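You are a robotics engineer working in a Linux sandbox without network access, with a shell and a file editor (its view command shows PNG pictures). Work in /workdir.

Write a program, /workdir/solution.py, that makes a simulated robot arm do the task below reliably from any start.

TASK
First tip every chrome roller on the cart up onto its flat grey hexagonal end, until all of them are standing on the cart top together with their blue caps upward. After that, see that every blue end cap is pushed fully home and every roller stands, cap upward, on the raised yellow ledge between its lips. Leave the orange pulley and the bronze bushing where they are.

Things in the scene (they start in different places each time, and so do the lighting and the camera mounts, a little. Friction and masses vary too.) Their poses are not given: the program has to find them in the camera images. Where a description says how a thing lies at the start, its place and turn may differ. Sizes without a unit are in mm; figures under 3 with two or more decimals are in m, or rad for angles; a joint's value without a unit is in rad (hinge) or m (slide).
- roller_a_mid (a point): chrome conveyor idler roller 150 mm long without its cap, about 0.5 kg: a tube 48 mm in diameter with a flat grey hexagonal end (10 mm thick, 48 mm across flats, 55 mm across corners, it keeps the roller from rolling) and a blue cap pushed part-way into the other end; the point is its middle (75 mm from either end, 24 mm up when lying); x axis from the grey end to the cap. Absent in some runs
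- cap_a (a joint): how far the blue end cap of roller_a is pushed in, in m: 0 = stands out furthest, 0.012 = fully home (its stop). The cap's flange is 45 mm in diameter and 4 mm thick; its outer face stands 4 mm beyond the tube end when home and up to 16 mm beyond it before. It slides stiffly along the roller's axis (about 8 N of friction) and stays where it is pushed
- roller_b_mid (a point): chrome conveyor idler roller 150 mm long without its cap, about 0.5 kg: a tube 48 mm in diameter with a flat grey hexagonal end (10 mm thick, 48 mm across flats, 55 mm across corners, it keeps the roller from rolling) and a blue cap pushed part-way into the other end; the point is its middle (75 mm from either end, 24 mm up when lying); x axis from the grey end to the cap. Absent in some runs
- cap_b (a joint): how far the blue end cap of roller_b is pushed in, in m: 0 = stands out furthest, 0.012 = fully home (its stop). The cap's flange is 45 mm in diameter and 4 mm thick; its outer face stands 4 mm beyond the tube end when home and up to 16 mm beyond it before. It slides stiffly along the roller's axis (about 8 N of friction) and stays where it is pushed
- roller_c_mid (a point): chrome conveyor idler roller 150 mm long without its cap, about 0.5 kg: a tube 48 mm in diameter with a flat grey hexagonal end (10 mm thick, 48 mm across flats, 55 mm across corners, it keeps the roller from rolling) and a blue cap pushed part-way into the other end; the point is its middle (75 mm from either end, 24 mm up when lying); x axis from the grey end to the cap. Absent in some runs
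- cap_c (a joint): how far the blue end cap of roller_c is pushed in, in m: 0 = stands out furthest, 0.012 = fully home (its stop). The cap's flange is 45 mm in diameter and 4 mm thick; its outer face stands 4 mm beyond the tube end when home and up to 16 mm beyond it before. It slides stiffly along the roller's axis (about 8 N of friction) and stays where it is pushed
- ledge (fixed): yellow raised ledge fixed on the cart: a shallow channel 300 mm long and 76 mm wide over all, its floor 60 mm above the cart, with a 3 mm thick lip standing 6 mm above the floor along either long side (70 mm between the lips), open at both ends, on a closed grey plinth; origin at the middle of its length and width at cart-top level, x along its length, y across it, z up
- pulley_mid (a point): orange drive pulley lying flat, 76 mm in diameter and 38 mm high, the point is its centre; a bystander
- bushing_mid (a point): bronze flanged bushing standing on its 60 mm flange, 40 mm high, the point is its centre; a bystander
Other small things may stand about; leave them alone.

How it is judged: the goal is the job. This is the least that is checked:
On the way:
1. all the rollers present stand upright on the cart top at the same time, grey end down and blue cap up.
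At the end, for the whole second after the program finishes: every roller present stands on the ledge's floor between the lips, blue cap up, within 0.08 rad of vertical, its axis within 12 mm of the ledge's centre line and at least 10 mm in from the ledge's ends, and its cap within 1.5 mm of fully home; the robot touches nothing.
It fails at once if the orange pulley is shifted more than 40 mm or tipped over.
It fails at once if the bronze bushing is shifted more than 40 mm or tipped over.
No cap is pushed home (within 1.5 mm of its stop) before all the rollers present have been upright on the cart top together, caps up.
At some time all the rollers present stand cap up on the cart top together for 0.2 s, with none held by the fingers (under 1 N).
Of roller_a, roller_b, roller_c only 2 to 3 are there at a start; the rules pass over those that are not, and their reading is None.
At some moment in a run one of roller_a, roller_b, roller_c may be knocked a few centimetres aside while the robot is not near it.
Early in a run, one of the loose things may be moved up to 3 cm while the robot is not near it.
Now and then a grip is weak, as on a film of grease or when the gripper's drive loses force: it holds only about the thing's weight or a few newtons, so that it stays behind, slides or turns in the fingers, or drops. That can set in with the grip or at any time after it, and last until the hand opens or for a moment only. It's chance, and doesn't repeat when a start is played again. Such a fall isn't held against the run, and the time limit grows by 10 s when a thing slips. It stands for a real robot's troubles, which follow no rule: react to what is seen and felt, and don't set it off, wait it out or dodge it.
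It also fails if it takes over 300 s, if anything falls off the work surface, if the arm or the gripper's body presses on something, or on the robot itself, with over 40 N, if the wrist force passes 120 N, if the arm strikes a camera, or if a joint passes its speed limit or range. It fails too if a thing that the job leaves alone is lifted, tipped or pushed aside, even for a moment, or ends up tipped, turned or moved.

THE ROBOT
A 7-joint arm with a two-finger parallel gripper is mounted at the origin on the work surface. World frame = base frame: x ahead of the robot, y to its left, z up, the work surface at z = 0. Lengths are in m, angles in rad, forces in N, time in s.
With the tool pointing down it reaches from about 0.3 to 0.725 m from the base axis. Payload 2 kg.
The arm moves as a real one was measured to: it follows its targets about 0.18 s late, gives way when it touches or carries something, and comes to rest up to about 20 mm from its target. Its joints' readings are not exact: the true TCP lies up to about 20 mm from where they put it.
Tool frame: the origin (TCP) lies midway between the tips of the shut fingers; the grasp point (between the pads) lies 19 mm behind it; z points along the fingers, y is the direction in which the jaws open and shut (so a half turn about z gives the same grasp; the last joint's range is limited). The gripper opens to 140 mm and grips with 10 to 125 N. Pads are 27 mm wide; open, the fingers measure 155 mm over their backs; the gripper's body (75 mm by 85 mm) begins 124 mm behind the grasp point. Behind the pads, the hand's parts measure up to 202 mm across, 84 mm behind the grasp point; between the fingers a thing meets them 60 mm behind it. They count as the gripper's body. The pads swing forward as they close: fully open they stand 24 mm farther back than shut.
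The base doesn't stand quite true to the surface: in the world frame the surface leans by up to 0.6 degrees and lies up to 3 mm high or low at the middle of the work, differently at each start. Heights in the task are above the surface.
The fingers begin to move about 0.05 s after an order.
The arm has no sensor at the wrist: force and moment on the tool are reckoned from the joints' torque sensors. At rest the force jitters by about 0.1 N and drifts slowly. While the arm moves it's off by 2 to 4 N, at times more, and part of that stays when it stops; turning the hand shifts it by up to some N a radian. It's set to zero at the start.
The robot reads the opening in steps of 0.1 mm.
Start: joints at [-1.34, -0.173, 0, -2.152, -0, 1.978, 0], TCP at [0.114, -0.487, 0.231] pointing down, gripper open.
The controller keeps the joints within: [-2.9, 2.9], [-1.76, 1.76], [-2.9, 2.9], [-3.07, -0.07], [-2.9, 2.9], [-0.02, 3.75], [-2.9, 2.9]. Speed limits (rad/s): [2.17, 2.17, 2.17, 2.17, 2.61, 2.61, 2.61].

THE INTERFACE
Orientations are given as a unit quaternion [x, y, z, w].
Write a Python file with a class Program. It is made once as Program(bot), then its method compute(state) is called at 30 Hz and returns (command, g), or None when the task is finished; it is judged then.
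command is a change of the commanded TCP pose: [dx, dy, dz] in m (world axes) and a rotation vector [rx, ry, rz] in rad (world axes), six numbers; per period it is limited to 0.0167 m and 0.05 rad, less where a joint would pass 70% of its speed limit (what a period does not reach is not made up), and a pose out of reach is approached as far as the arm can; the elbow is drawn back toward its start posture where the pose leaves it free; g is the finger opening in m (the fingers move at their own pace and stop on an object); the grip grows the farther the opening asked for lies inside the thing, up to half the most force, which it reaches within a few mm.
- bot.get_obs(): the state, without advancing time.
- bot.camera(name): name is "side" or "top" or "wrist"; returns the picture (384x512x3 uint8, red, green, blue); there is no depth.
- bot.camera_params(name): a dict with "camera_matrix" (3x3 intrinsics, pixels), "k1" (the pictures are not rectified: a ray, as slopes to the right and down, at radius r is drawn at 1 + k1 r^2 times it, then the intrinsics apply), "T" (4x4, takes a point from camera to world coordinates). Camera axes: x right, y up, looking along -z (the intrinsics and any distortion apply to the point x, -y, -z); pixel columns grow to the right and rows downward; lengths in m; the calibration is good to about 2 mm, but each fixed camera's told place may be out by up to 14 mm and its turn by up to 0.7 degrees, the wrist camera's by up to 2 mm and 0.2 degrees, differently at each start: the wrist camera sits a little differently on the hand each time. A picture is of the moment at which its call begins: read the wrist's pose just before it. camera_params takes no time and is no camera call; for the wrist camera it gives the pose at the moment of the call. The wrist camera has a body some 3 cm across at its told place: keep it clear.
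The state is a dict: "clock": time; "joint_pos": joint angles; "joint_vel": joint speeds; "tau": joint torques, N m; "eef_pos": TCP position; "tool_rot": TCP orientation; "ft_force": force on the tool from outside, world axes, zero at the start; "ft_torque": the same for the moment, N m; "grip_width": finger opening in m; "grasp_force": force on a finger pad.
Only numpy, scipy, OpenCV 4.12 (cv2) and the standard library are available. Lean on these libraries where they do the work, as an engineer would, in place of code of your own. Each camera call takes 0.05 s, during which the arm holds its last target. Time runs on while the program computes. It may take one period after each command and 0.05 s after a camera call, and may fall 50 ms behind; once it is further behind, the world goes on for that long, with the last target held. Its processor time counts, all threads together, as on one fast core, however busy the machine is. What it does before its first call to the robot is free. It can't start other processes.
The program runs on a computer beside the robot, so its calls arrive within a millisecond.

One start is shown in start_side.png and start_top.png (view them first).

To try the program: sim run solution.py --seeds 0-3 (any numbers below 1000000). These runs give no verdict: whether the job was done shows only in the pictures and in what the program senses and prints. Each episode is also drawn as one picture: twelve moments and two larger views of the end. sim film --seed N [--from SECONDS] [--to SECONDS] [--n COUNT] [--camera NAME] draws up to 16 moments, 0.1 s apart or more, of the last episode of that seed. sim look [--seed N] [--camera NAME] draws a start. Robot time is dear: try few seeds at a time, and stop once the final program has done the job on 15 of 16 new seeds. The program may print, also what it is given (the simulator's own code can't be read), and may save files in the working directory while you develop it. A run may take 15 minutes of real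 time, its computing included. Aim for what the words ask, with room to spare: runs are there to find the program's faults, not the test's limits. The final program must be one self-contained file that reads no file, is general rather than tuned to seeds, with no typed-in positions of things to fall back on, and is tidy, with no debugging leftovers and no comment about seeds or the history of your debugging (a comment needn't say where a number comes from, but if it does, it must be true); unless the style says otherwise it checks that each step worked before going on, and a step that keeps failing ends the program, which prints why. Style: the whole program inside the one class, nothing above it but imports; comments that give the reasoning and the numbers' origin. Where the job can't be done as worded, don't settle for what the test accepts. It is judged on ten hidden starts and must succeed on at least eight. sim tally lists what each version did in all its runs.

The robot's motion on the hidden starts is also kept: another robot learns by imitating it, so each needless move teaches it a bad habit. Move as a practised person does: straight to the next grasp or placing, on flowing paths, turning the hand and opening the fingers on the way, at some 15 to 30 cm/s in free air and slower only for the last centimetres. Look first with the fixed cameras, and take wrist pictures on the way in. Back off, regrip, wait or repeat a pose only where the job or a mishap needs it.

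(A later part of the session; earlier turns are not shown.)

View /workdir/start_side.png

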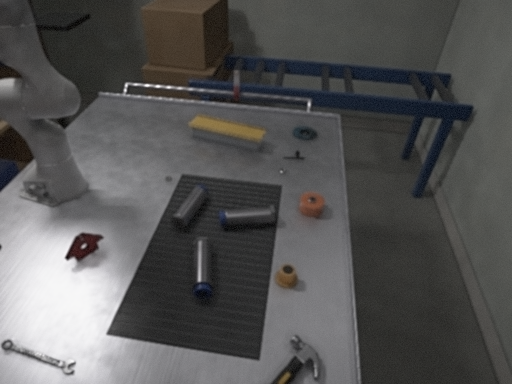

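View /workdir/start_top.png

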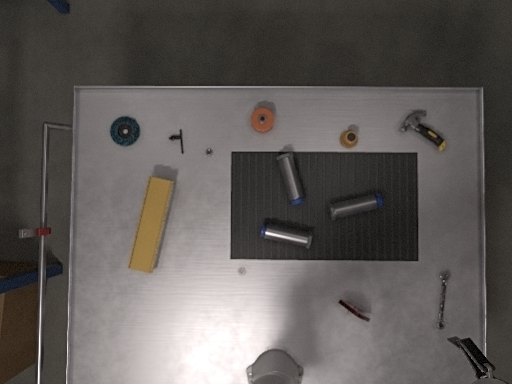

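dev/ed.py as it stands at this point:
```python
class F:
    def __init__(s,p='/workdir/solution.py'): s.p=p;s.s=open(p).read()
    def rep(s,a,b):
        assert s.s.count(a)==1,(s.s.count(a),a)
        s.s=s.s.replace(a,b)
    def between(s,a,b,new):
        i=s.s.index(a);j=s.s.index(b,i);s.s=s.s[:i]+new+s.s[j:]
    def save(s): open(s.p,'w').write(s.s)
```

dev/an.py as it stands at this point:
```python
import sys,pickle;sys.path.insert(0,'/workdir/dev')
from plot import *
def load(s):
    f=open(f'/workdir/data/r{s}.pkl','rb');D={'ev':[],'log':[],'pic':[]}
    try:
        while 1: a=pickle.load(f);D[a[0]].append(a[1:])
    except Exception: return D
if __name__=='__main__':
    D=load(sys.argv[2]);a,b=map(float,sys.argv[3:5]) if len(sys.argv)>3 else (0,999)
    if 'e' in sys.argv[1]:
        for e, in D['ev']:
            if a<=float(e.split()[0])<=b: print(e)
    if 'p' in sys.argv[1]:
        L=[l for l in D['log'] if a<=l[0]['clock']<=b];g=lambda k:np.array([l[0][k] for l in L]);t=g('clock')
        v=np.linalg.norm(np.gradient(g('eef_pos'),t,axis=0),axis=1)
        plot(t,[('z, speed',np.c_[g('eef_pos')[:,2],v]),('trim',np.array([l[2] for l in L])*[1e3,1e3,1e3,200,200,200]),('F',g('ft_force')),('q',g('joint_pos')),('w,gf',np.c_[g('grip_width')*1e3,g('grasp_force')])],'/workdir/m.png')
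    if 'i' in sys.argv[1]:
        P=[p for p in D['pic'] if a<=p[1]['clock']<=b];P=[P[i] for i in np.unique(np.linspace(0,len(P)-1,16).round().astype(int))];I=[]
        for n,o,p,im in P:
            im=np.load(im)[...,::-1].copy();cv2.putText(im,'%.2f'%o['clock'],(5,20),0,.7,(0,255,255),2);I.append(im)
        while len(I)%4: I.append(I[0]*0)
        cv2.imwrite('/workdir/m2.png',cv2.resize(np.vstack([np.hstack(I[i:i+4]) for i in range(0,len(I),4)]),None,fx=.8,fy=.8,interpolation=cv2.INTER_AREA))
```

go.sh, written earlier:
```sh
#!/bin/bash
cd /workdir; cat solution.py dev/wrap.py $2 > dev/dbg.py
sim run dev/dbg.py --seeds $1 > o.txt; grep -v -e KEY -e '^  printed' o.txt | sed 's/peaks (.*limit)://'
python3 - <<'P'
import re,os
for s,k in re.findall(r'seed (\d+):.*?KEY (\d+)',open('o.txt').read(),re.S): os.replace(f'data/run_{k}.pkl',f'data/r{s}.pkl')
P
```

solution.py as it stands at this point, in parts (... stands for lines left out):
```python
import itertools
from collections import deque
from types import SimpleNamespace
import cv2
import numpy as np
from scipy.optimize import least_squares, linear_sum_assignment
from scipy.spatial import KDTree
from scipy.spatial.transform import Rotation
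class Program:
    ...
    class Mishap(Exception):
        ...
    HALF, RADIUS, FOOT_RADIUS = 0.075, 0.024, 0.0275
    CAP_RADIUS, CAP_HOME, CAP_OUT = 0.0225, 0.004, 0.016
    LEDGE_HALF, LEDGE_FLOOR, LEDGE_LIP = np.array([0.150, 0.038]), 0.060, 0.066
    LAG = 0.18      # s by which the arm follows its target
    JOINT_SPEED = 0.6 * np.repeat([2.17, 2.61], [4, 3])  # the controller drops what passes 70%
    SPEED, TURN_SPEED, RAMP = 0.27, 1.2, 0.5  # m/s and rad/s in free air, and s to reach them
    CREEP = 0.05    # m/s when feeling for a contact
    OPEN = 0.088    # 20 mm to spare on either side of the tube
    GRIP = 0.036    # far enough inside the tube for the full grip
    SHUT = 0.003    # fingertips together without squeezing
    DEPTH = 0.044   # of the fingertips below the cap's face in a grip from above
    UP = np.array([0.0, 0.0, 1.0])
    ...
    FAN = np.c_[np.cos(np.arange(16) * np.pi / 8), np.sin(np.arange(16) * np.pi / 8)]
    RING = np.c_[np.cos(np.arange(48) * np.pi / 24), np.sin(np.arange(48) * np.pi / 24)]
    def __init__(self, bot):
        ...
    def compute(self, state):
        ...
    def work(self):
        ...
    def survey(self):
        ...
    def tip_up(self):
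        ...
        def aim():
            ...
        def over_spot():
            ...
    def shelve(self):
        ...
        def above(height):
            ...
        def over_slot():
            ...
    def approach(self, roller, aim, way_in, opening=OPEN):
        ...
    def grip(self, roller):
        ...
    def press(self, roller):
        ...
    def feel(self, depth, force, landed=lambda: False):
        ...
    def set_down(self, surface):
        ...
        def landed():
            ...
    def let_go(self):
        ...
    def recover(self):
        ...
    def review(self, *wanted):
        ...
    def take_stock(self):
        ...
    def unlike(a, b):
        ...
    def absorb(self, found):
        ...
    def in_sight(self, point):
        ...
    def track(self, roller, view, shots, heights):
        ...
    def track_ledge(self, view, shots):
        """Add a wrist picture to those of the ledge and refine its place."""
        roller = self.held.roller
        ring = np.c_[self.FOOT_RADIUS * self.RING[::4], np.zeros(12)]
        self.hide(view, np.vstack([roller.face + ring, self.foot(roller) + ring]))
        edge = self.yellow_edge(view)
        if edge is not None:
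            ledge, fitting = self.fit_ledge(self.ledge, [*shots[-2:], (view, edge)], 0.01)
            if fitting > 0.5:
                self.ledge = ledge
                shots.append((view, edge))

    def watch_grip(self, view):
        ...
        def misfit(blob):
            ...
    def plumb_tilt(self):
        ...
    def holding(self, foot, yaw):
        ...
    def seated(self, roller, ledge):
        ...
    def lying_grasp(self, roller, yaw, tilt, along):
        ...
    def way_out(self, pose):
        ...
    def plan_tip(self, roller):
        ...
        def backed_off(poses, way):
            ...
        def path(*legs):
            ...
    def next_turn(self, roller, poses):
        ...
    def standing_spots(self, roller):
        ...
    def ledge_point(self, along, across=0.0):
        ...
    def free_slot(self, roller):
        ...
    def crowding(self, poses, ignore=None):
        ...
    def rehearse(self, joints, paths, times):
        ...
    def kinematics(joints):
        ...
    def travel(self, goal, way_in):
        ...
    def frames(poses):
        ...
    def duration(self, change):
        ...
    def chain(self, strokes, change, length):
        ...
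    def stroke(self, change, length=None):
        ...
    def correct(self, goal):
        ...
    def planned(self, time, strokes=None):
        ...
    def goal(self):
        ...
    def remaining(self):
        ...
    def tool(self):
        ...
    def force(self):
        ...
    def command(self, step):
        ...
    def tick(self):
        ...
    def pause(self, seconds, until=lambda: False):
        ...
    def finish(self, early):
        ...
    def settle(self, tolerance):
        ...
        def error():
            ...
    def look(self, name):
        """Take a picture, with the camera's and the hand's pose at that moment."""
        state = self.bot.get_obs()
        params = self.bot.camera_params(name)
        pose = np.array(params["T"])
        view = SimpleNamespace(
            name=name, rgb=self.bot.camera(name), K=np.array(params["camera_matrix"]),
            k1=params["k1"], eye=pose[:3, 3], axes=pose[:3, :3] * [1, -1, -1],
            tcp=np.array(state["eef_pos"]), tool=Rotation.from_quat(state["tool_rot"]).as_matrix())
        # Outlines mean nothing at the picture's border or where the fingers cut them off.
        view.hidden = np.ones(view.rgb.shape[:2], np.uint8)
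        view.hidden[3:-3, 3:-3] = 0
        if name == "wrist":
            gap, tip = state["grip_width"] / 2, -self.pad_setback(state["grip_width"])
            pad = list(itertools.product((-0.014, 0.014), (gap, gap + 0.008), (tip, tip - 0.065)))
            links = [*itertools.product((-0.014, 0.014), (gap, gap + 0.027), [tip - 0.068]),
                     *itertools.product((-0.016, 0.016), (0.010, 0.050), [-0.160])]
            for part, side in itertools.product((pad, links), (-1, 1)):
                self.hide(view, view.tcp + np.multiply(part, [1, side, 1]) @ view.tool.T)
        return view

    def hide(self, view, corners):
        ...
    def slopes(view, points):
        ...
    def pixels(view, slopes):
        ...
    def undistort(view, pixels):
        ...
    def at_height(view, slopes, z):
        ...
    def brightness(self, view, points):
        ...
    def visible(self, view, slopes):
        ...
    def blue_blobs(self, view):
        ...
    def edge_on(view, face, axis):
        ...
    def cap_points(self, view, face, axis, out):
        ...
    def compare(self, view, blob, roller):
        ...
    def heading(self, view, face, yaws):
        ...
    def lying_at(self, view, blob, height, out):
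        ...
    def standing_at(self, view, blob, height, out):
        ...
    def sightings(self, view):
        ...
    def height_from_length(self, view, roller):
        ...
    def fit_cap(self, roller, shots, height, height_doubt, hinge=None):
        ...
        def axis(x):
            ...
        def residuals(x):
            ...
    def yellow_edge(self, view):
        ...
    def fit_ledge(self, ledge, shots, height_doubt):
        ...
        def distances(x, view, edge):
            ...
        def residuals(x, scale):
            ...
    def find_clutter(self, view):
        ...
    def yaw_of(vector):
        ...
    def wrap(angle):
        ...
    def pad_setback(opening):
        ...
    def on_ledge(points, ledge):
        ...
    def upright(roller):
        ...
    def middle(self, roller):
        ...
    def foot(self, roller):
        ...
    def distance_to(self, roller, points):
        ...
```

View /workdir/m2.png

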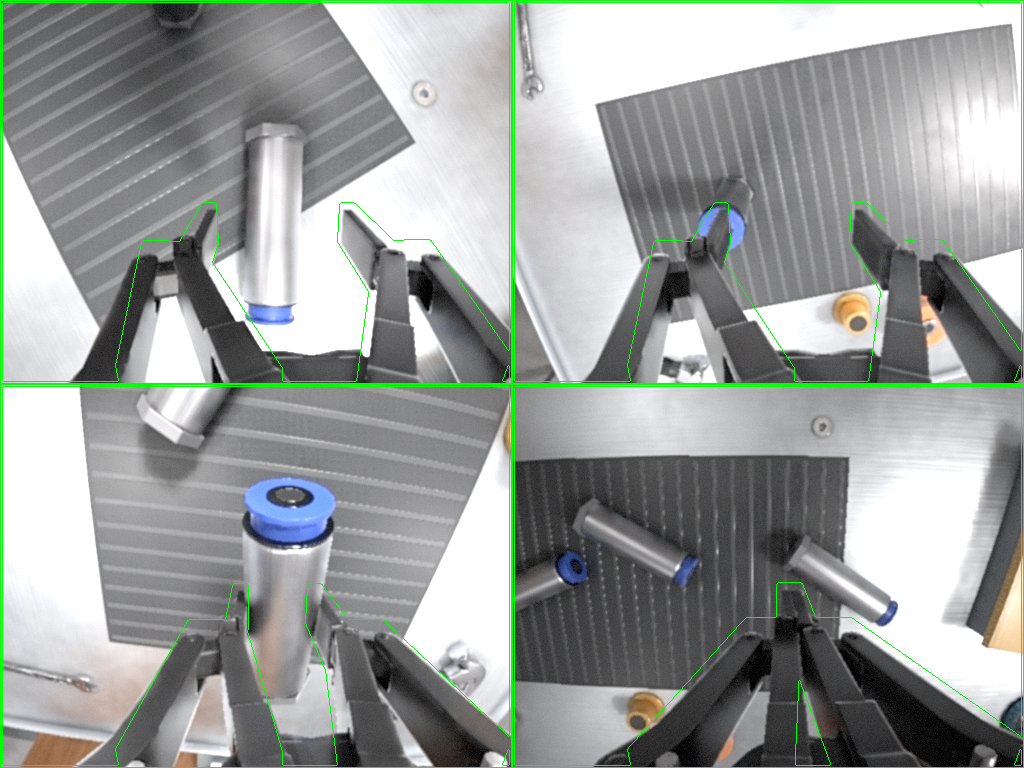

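```bash
cd /workdir; python3 - <<'E'
import sys;sys.path.insert(0,'dev')
from ed import F
f=F()
f.between("            pad = list(","                self.hide(view",'''            pad = list(itertools.product((-0.012, 0.012), (gap, gap + 0.008), (tip, tip - 0.065)))
            links = [*itertools.product((-0.014, 0.014), (gap + 0.004, gap + 0.03), [tip - 0.07]),
                     *itertools.product((-0.016, 0.016), (0.012, 0.04 + gap / 2), [-0.16])]
            palm = list(itertools.product((-0.012, 0.012), (0, 0.03), (-0.15, -0.16)))
            for part, side in itertools.product((pad, links, palm), (-1, 1)):
''')
f.save()
E
time dev/go.sh 13-15; python3 dev/an.py ep 14 | grep -v held | head -150
```

```text
seed 13: ran (105.27 s)
   {'wrist_N': 24.38, 'joint_speed': 0.61}
    66.0 s: a roller cannot be found; trying again
    75.5 s: a roller cannot be found; trying again
    84.9 s: a roller cannot be found; trying again
    94.4 s: a roller cannot be found; trying again
    103.8 s: a roller cannot be found; trying again
seed 14: ran (81.38 s)
   {'wrist_N': 21.34, 'joint_speed': 0.61}
    11.8 s: the roller slipped out of the fingers; trying again
    22.5 s: the roller slipped out of the fingers; trying again
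    52.5 s: the roller is not seated between the lips; trying again
    55.9 s: the fingers did not close on the tube; trying again
    79.9 s: a roller cannot be found; trying again
seed 15: ran (44.52 s)
   {'wrist_N': 23.88, 'joint_speed': 0.68}
    Done: 2 rollers stand on the ledge with their caps home
seed 13 drawn, picture: /workdir/pics/film_24_13.png
seed 14 drawn, picture: /workdir/pics/film_24_14.png
seed 15 drawn, picture: /workdir/pics/film_24_15.png
3 run
0.15 travel [ 0.481  -0.0906  0.0161 -2.2689  0.7679] T 2.9 zmax 0.229 crowd 0.0 strain 0.7 cpu 0.020
1.45   track True [ 0.4192 -0.1887  0.0201] -2.3 0.0109 floor 0.0 [] 16
1.83   track True [ 0.42   -0.186   0.0166] -2.29 0.011 floor 0.0 [0.015] 16
2.15   track True [ 0.4193 -0.1848  0.0177] -2.29 0.0109 floor 0.0 [0.017] 16
2.40   track True [ 0.4196 -0.1832  0.0188] -2.29 0.0108 floor 0.0 [0.019] 16
2.65   track True [ 0.4195 -0.183   0.0214] -2.3 0.0105 floor 0.0 [0.023] 16
2.83   track True [ 0.4199 -0.1829  0.024 ] -2.3 0.01 floor 0.0 [0.024] 16
3.48 grip err [-0.0009  0.0035 -0.0029] F [-0.1244  1.8043 -0.2565]
3.78 gripped 0.044988 64 F [-0.5203  0.6628 -1.5134]
4.08 travel [ 0.4161 -0.2246  0.0873 -1.5708 -0.8019] T 2.0 zmax 0.100 crowd 0.0 strain 0.9 cpu 0.015
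5.98 feel err [ 0.0042  0.0138 -0.001 ] q [-0.55 -0.05  0.47 -2.56 -0.95  2.27  2.25]
6.58 felt [ 0.4161 -0.2253  0.0759] F [-2.0006  2.3204  2.0128] foot [ 0.4165 -0.218   0.0104] [-0.2397 -0.4402] [-0.007   0.0122  0.9999]
7.02   track False [ 0.4154 -0.216   0.1705] 0.0 0.01 floor -0.0 [] 
7.23 stock unseen 0 [ 0.5343 -0.1683  0.024   0.    ] [0.5637 0.0159 0.024  0.    ] [ 0.4154 -0.216   0.1705  1.    ]
7.30 travel [ 0.613  -0.0696  0.0161 -1.0472 -0.7679] T 3.4 zmax 0.308 crowd 0.0 strain 0.8 cpu 0.023
10.17   track True [0.5874 0.0221 0.0245] 2.15 0.0143 floor -0.0 [] 16
10.38   track True [0.5857 0.0233 0.027 ] 2.15 0.0138 floor -0.0 [] 16
10.93 grip err [-0.0017 -0.0028 -0.0015] F [1.1282 1.4116 0.3341]
11.23 gripped 0.045677999999999996 63 F [-1.0565  1.1763 -2.773 ]
11.53 travel [ 0.5474  0.0071  0.0898 -1.3963  0.7943] T 1.9 zmax 0.102 crowd 0.0 strain 1.2 cpu 0.014
11.80 RECOVER
13.13 stock unseen 0 [ 0.5343 -0.1683  0.024   0.    ] [0.5944 0.0335 0.027  0.    ] [ 0.4154 -0.216   0.1705  1.    ]
13.20 travel [ 0.6497 -0.0455  0.0191 -0.9599 -0.7679] T 1.1 zmax 0.131 crowd 0.0 strain 0.2 cpu 0.025
13.37   track True [0.5963 0.0317 0.0254] 2.18 0.0138 floor 0.003 [] 16
13.62   track True [0.5956 0.0326 0.0268] 2.18 0.0137 floor 0.003 [] 16
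13.83   track True [0.5952 0.033  0.0278] 2.2 0.0137 floor 0.003 [] 16
14.02   track True [0.5947 0.0334 0.0278] 2.2 0.0138 floor 0.003 [] 16
14.67 grip err [-0.0023 -0.002  -0.0027] F [ 0.2779 -0.3391 -0.871 ]
14.97 gripped 0.045402 64 F [ 0.3601 -0.4523 -2.1445]
15.27 travel [ 0.5528  0.0001  0.0906 -1.309   0.803 ] T 1.9 zmax 0.103 crowd 0.0 strain 1.3 cpu 0.016
17.28 feel err [-0.0002 -0.0125 -0.0017] q [-0.37  0.51  0.03 -1.72  0.55  1.75  0.73]
18.32 felt [0.5527 0.0038 0.0584] F [-0.8503 -0.9947 -0.0087] foot [ 0.5562 -0.006  -0.0033] [-0.0632 -0.2577] [ 0.0028 -0.019   0.9998]
18.75   track True [ 0.5585 -0.0032  0.1598] 0.0 0.0138 floor 0.0038 [] 16
19.05 stock unseen 1 [ 0.5343 -0.1683  0.024   0.    ] [ 0.5585 -0.0032  0.1598  1.    ] [ 0.4154 -0.216   0.1705  1.    ]
19.08 travel [ 0.6025 -0.2341  0.0137 -0.7679 -0.3491] T 2.1 zmax 0.125 crowd 0.0 strain 0.7 cpu 0.022
19.65   track False [ 0.5343 -0.1683  0.024 ] 2.37 0.016 floor 0.0038 [] 
20.03   track False [ 0.5343 -0.1683  0.024 ] 2.37 0.016 floor 0.0038 [] 
20.38   track True [ 0.5465 -0.1692  0.0345] 2.34 0.013 floor 0.0038 [0.0348] 16
20.63   track True [ 0.548  -0.1675  0.0352] 2.36 0.0126 floor 0.0038 [0.0358] 16
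20.85   track True [ 0.5486 -0.1665  0.0361] 2.36 0.0117 floor 0.0038 [0.0358] 16
21.03   track True [ 0.5484 -0.1658  0.0354] 2.36 0.0116 floor 0.0038 [0.0368] 16
21.65 grip err [-0.003   0.0007 -0.0043] F [ 0.1742  1.6818 -1.4725]
21.95 gripped 0.044435999999999996 65 F [ 1.4607  0.9783 -1.1984]
22.25 travel [ 0.5428 -0.1894  0.101  -1.8151  1.2196] T 2.2 zmax 0.109 crowd 0.0 strain 0.8 cpu 0.027
22.48 RECOVER
23.90 stock unseen 0 [ 0.5506 -0.163   0.0354  0.    ] [ 0.5617 -0.0117  0.1698  1.    ] [ 0.4154 -0.216   0.1705  1.    ]
23.93 travel [ 0.6143 -0.229   0.0257 -0.8029 -0.4887] T 1.1 zmax 0.140 crowd 0.0 strain 0.3 cpu 0.022
24.10   track True [ 0.5524 -0.1646  0.0374] 2.34 0.0109 floor 0.0114 [0.0374] 16
24.35   track True [ 0.5524 -0.1642  0.0364] 2.34 0.0112 floor 0.0114 [0.0374] 16
24.57   track True [ 0.5526 -0.1629  0.034 ] 2.36 0.0111 floor 0.0114 [0.0384] 16
24.75   track True [ 0.5528 -0.1625  0.0312] 2.36 0.0114 floor 0.0114 [0.0374] 16
25.43 grip err [-0.0018  0.0012 -0.0055] F [-1.4802  0.1758 -2.756 ]
25.73 gripped 0.04485 65 F [-1.0842  0.7839 -3.3983]
26.03 travel [ 0.5541 -0.1538  0.0948 -1.85    1.0786] T 2.3 zmax 0.105 crowd 0.0 strain 0.8 cpu 0.029
28.33 feel err [-0.0067 -0.0137 -0.008 ] q [-0.79  0.61  0.06 -1.72  0.79  1.7   0.73]
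29.33 felt [ 0.5532 -0.1539  0.0609] F [-0.304  -0.0376 -0.5797] foot [ 0.552  -0.1634 -0.0014] [-0.0964 -0.4117] [-0.005  -0.0171  0.9998]
29.77   track True [ 0.5495 -0.1707  0.163 ] 0.0 0.0114 floor 0.0072 [] 16
29.98 stock unseen 0 [ 0.5495 -0.1707  0.163   1.    ] [ 0.5617 -0.0117  0.1698  1.    ] [ 0.4154 -0.216   0.1705  1.    ]
29.98 travel [ 0.5617 -0.0117  0.1848  0.1863  0.    ] T 3.0 zmax 0.223 crowd 0.1 strain 0.8 cpu 0.023
31.38   track True [ 0.5617 -0.0105  0.1635] 0.0 0.0138 floor 0.0072 [] 16
31.77   track True [ 0.5643 -0.0081  0.1651] 0.0 0.0138 floor 0.0072 [] 16
32.08   track True [ 0.5654 -0.0065  0.1664] 0.0 0.0138 floor 0.0072 [] 16
32.37   track True [ 0.5656 -0.0055  0.1671] 0.0 0.0138 floor 0.0072 [] 16
32.58   track True [ 0.5655 -0.0052  0.1682] 0.0 0.0138 floor 0.0072 [] 15
32.77   track True [ 0.5649 -0.0053  0.1692] 0.0 0.0138 floor 0.0072 [] 14
33.28 feel err [-0.0004  0.0026  0.0036] q [-0.3   0.06  0.29 -1.99 -0.    2.04 -0.2 ]
34.45 felt [ 0.5664 -0.0054  0.1602] F [-1.1298  0.7891 17.2111]
35.98 grip err [-0.0037 -0.0003  0.0048] F [ 0.7779  1.294  -1.0461]
36.28 gripped 0.046092 62 F [ 0.5469  1.5832 -3.2846]
36.78 travel [0.6317 0.2685 0.1818 0.1863 0.0096] T 1.9 zmax 0.200 crowd 0.7 strain 0.6 cpu 0.016
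37.68   ledge 1 [0.5913 0.2349 0.009  0.1694]
38.03   ledge 2 [0.591  0.2371 0.0076 0.1846]
38.45   ledge 3 [0.5924 0.2387 0.0078 0.165 ]
38.77   ledge 4 [0.595  0.2399 0.007  0.1642]
39.98 feel err [0.0025 0.0004 0.0003] q [ 0.27  0.51  0.12 -1.34 -0.07  1.83  0.24]
40.72 felt [0.6502 0.2457 0.1701] F [-2.2846 -0.9373  4.2597] foot [0.6542 0.2477 0.06  ] [ 0.0596 -0.002 ] [0.009  0.0081 0.9999]
41.15   track True [0.6559 0.2497 0.2105] 0.0 0.004 floor 0.0072 [] 16
41.15 seated wrist [ 0.0617 -0.0002] 0.2035
41.37 stock unseen 0 [ 0.5563 -0.1703  0.1732  1.    ] [0.6559 0.2497 0.2105 1.    ] [ 0.4154 -0.216   0.1705  1.    ]
41.37 travel [ 0.5563 -0.1703  0.1882  0.1642  0.    ] T 2.3 zmax 0.239 crowd 0.0 strain 0.4 cpu 0.015
42.70   track True [ 0.5599 -0.1684  0.171 ] 0.0 0.0114 floor 0.0072 [] 16
42.95   track True [ 0.5598 -0.1676  0.1718] 0.0 0.0114 floor 0.0072 [] 16
43.17   track True [ 0.5595 -0.1676  0.1716] 0.0 0.0114 floor 0.0072 [] 16
43.38   track True [ 0.5591 -0.1677  0.1714] 0.0 0.0114 floor 0.0072 [] 16
44.03 feel err [-0.003  -0.0012 -0.0047] q [-0.13  0.11 -0.17 -1.94  0.02  2.04 -0.47]
45.20 felt [ 0.5546 -0.1675  0.1608] F [-3.6896  2.4936 17.0892]
46.93 grip err [-0.0029  0.0014  0.0031] F [-0.1213  0.84   -1.9886]
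47.23 gripped 0.046092 63 F [ 0.5113 -0.3876 -5.5146]
47.77 travel [0.5774 0.2348 0.1896 0.1642 0.0058] T 2.1 zmax 0.207 crowd 0.7 strain 0.4 cpu 0.017
48.53 seated top [ 0.0636 -0.004 ] 0.2136
48.85   ledge 1 [0.5935 0.2246 0.0127 0.174 ]
49.23   ledge 2 [0.5928 0.2345 0.0041 0.1603]
49.58   ledge 3 [0.5916 0.24   0.0003 0.1792]
49.93   ledge 4 [0.5922 0.2393 0.0031 0.1647]
51.52 feel err [0.0032 0.0008 0.0004] q [ 0.26  0.23  0.14 -1.77 -0.04  1.99  0.26]
52.12 felt [0.5658 0.2281 0.1747] F [-0.6087  0.8286  1.1949] foot [0.5682 0.2294 0.0646] [-0.0253 -0.0058] [0.0186 0.014  0.9997]
52.55   track True [0.5719 0.2483 0.213 ] 0.0 0.004 floor 0.0072 [] 14
52.55 seated wrist [-0.0185  0.0121] 0.2099
52.55 RECOVER
53.73 stock unseen 0 [0.5739 0.2457 0.2212 1.    ] [0.6584 0.2463 0.2105 1.    ] [ 0.4154 -0.216   0.1705  1.    ]
53.73 travel [0.5739 0.2457 0.1772 0.1647 0.    ] T 1.0 zmax 0.249 crowd 0.0 strain 0.1 cpu 0.014
53.80   track True [0.5761 0.247  0.2118] 0.0 0.004 floor 0.0072 [] 16
54.05   track True [0.5759 0.2471 0.2115] 0.0 0.004 floor 0.0072 [] 16
54.27   track True [0.5764 0.2472 0.2113] 0.0 0.004 floor 0.0072 [] 16
54.45   track True [0.5762 0.2472 0.2112] 0.0 0.004 floor 0.0072 [] 16
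54.87 grip err [-0.0014 -0.0003  0.0051] F [ 1.0513  0.2132 -0.426 ]
55.93 RECOVER
57.23 stock unseen 0 [0.566  0.2288 0.2212 1.    ] [0.6584 0.2463 0.2105 1.    ] [ 0.4154 -0.216   0.1705  1.    ]
57.23 travel [0.566  0.2288 0.1772 0.1647 0.    ] T 1.0 zmax 0.252 crowd 0.0 strain 0.1 cpu 0.012
57.30   track True [0.5695 0.2325 0.2115] 0.0 0.004 floor 0.0072 [] 16
57.55   track True [0.5694 0.2311 0.2104] 0.0 0.004 floor 0.0072 [] 16
57.77   track True [0.5694 0.2313 0.2103] 0.0 0.004 floor 0.0072 [] 16
57.95   track True [0.5693 0.2317 0.2102] 0.0 0.004 floor 0.0072 [] 16
58.43 grip err [-0.0046 -0.0016  0.0011] F [-0.9473  1.4201 -1.2266]
58.73 gripped 0.046368 63 F [ 0.0303  0.6969 -0.2029]
58.97 travel [0.5749 0.2342 0.1827 0.1647 0.0113] T 0.5 zmax 0.198 crowd 1.3 strain 0.0 cpu 0.020
59.08   ledge 1 [0.5921 0.2407 0.0055 0.1646]
59.40   ledge 2 [0.5923 0.2401 0.0052 0.1615]
60.22 feel err [-0.0009 -0.0001 -0.0031] q [ 0.37  0.24  0.01 -1.76 -0.    1.98  0.23]
61.08 felt [0.5752 0.2358 0.1634] F [-1.0579  0.9713  1.4159] foot [0.5775 0.2383 0.0593] [-0.0149  0.0006] [ 0.0019 -0.      1.    ]
61.52   track True [0.5774 0.2403 0.2141] 0.0 0.004 floor 0.0072 [] 16
61.52 seated wrist [-0.0147  0.0025] 0.2089
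61.82 stock unseen 0 [0.5774 0.2403 0.2141 1.    ] [0.6584 0.2463 0.2105 1.    ] [ 0.4154 -0.216   0.1705  1.    ]
61.82 travel [ 0.4154 -0.216   0.1855  0.1615  0.    ] T 2.4 zmax 0.230 crowd 0.1 strain 0.5 cpu 0.012
63.32   track True [ 0.4115 -0.2234  0.1667] 0.0 0.01 floor 0.0072 [] 16
63.60   track True [ 0.4112 -0.2234  0.167 ] 0.0 0.01 floor 0.0072 [] 16
63.82   track True [ 0.4108 -0.2236  0.1671] 0.0 0.01 floor 0.0072 [] 16
64.00   track True [ 0.4103 -0.2239  0.167 ] 0.0 0.01 floor 0.0072 [] 16
64.45 feel err [ 0.0009 -0.0006  0.0059] q [-0.14 -0.23 -0.36 -2.31 -0.07  2.07 -0.61]
65.55 felt [ 0.4096 -0.2239  0.1597] F [-3.7545  3.8236 19.5886]
67.32 grip err [-0.0041  0.0005  0.0018] F [-0.837   1.2178 -1.5118]
67.62 gripped 0.046092 63 F [ 1.4033  1.0359 -5.4003]
68.15 travel [0.4947 0.2222 0.1865 0.1615 0.0099] T 2.3 zmax 0.205 crowd 0.7 strain 0.5 cpu 0.016
69.08 seated top [ 0.0635 -0.0042] 0.2136
69.43   ledge 1 [0.5875 0.2241 0.0155 0.179 ]
69.78   ledge 2 [0.5887 0.233  0.0122 0.1814]
70.17   ledge 3 [ 0.5914  0.2442 -0.0047  0.1841]
70.48   ledge 4 [0.5907 0.2409 0.004  0.175 ]
71.77 feel err [ 0.0019  0.0015 -0.0018] q [ 0.16 -0.01  0.26 -2.07  0.01  2.06  0.24]
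72.60 felt [0.4887 0.2188 0.169 ] F [-0.1372 -1.0521 -0.9407] foot [0.4941 0.2217 0.0591] [-0.0985 -0.002 ] [-0.0007  0.0027  1.    ]
73.03   track True [0.4925 0.2211 0.2131] 0.0 0.004 floor 0.0072 [] 16
73.03 seated wrist [-0.1002 -0.0024] 0.2091
73.17 seated top [ 0.0633 -0.0042] 0.2136
73.33 stock unseen 1 [0.5774 0.2403 0.2141 1.    ] [0.6538 0.2478 0.2105 1.    ] [0.4925 0.2211 0.2131 1.    ]
73.33 travel [0.5355 0.2228 0.33   0.3943 0.    ] T 2.0 zmax 0.419 crowd 0.0 strain 0.7 cpu 0.014
75.65 seated top [-0.099  -0.0108] 0.2136
75.82 stock unseen 1 [0.5774 0.2403 0.2141 1.    ] [0.6538 0.2478 0.2105 1.    ] [0.4951 0.213  0.2131 1.    ]
75.82 travel [ 0.1143 -0.4865  0.2286 -1.34    0.    ] T 3.7 zmax 0.330 crowd 0.0 strain 0.7 cpu 0.016
79.77 seated top [ 0.0635 -0.0041] 0.2136
79.77 seated top [-0.0997 -0.0064] 0.2136

real	2m42.448s
user	0m0.046s
sys	0m0.021s
```

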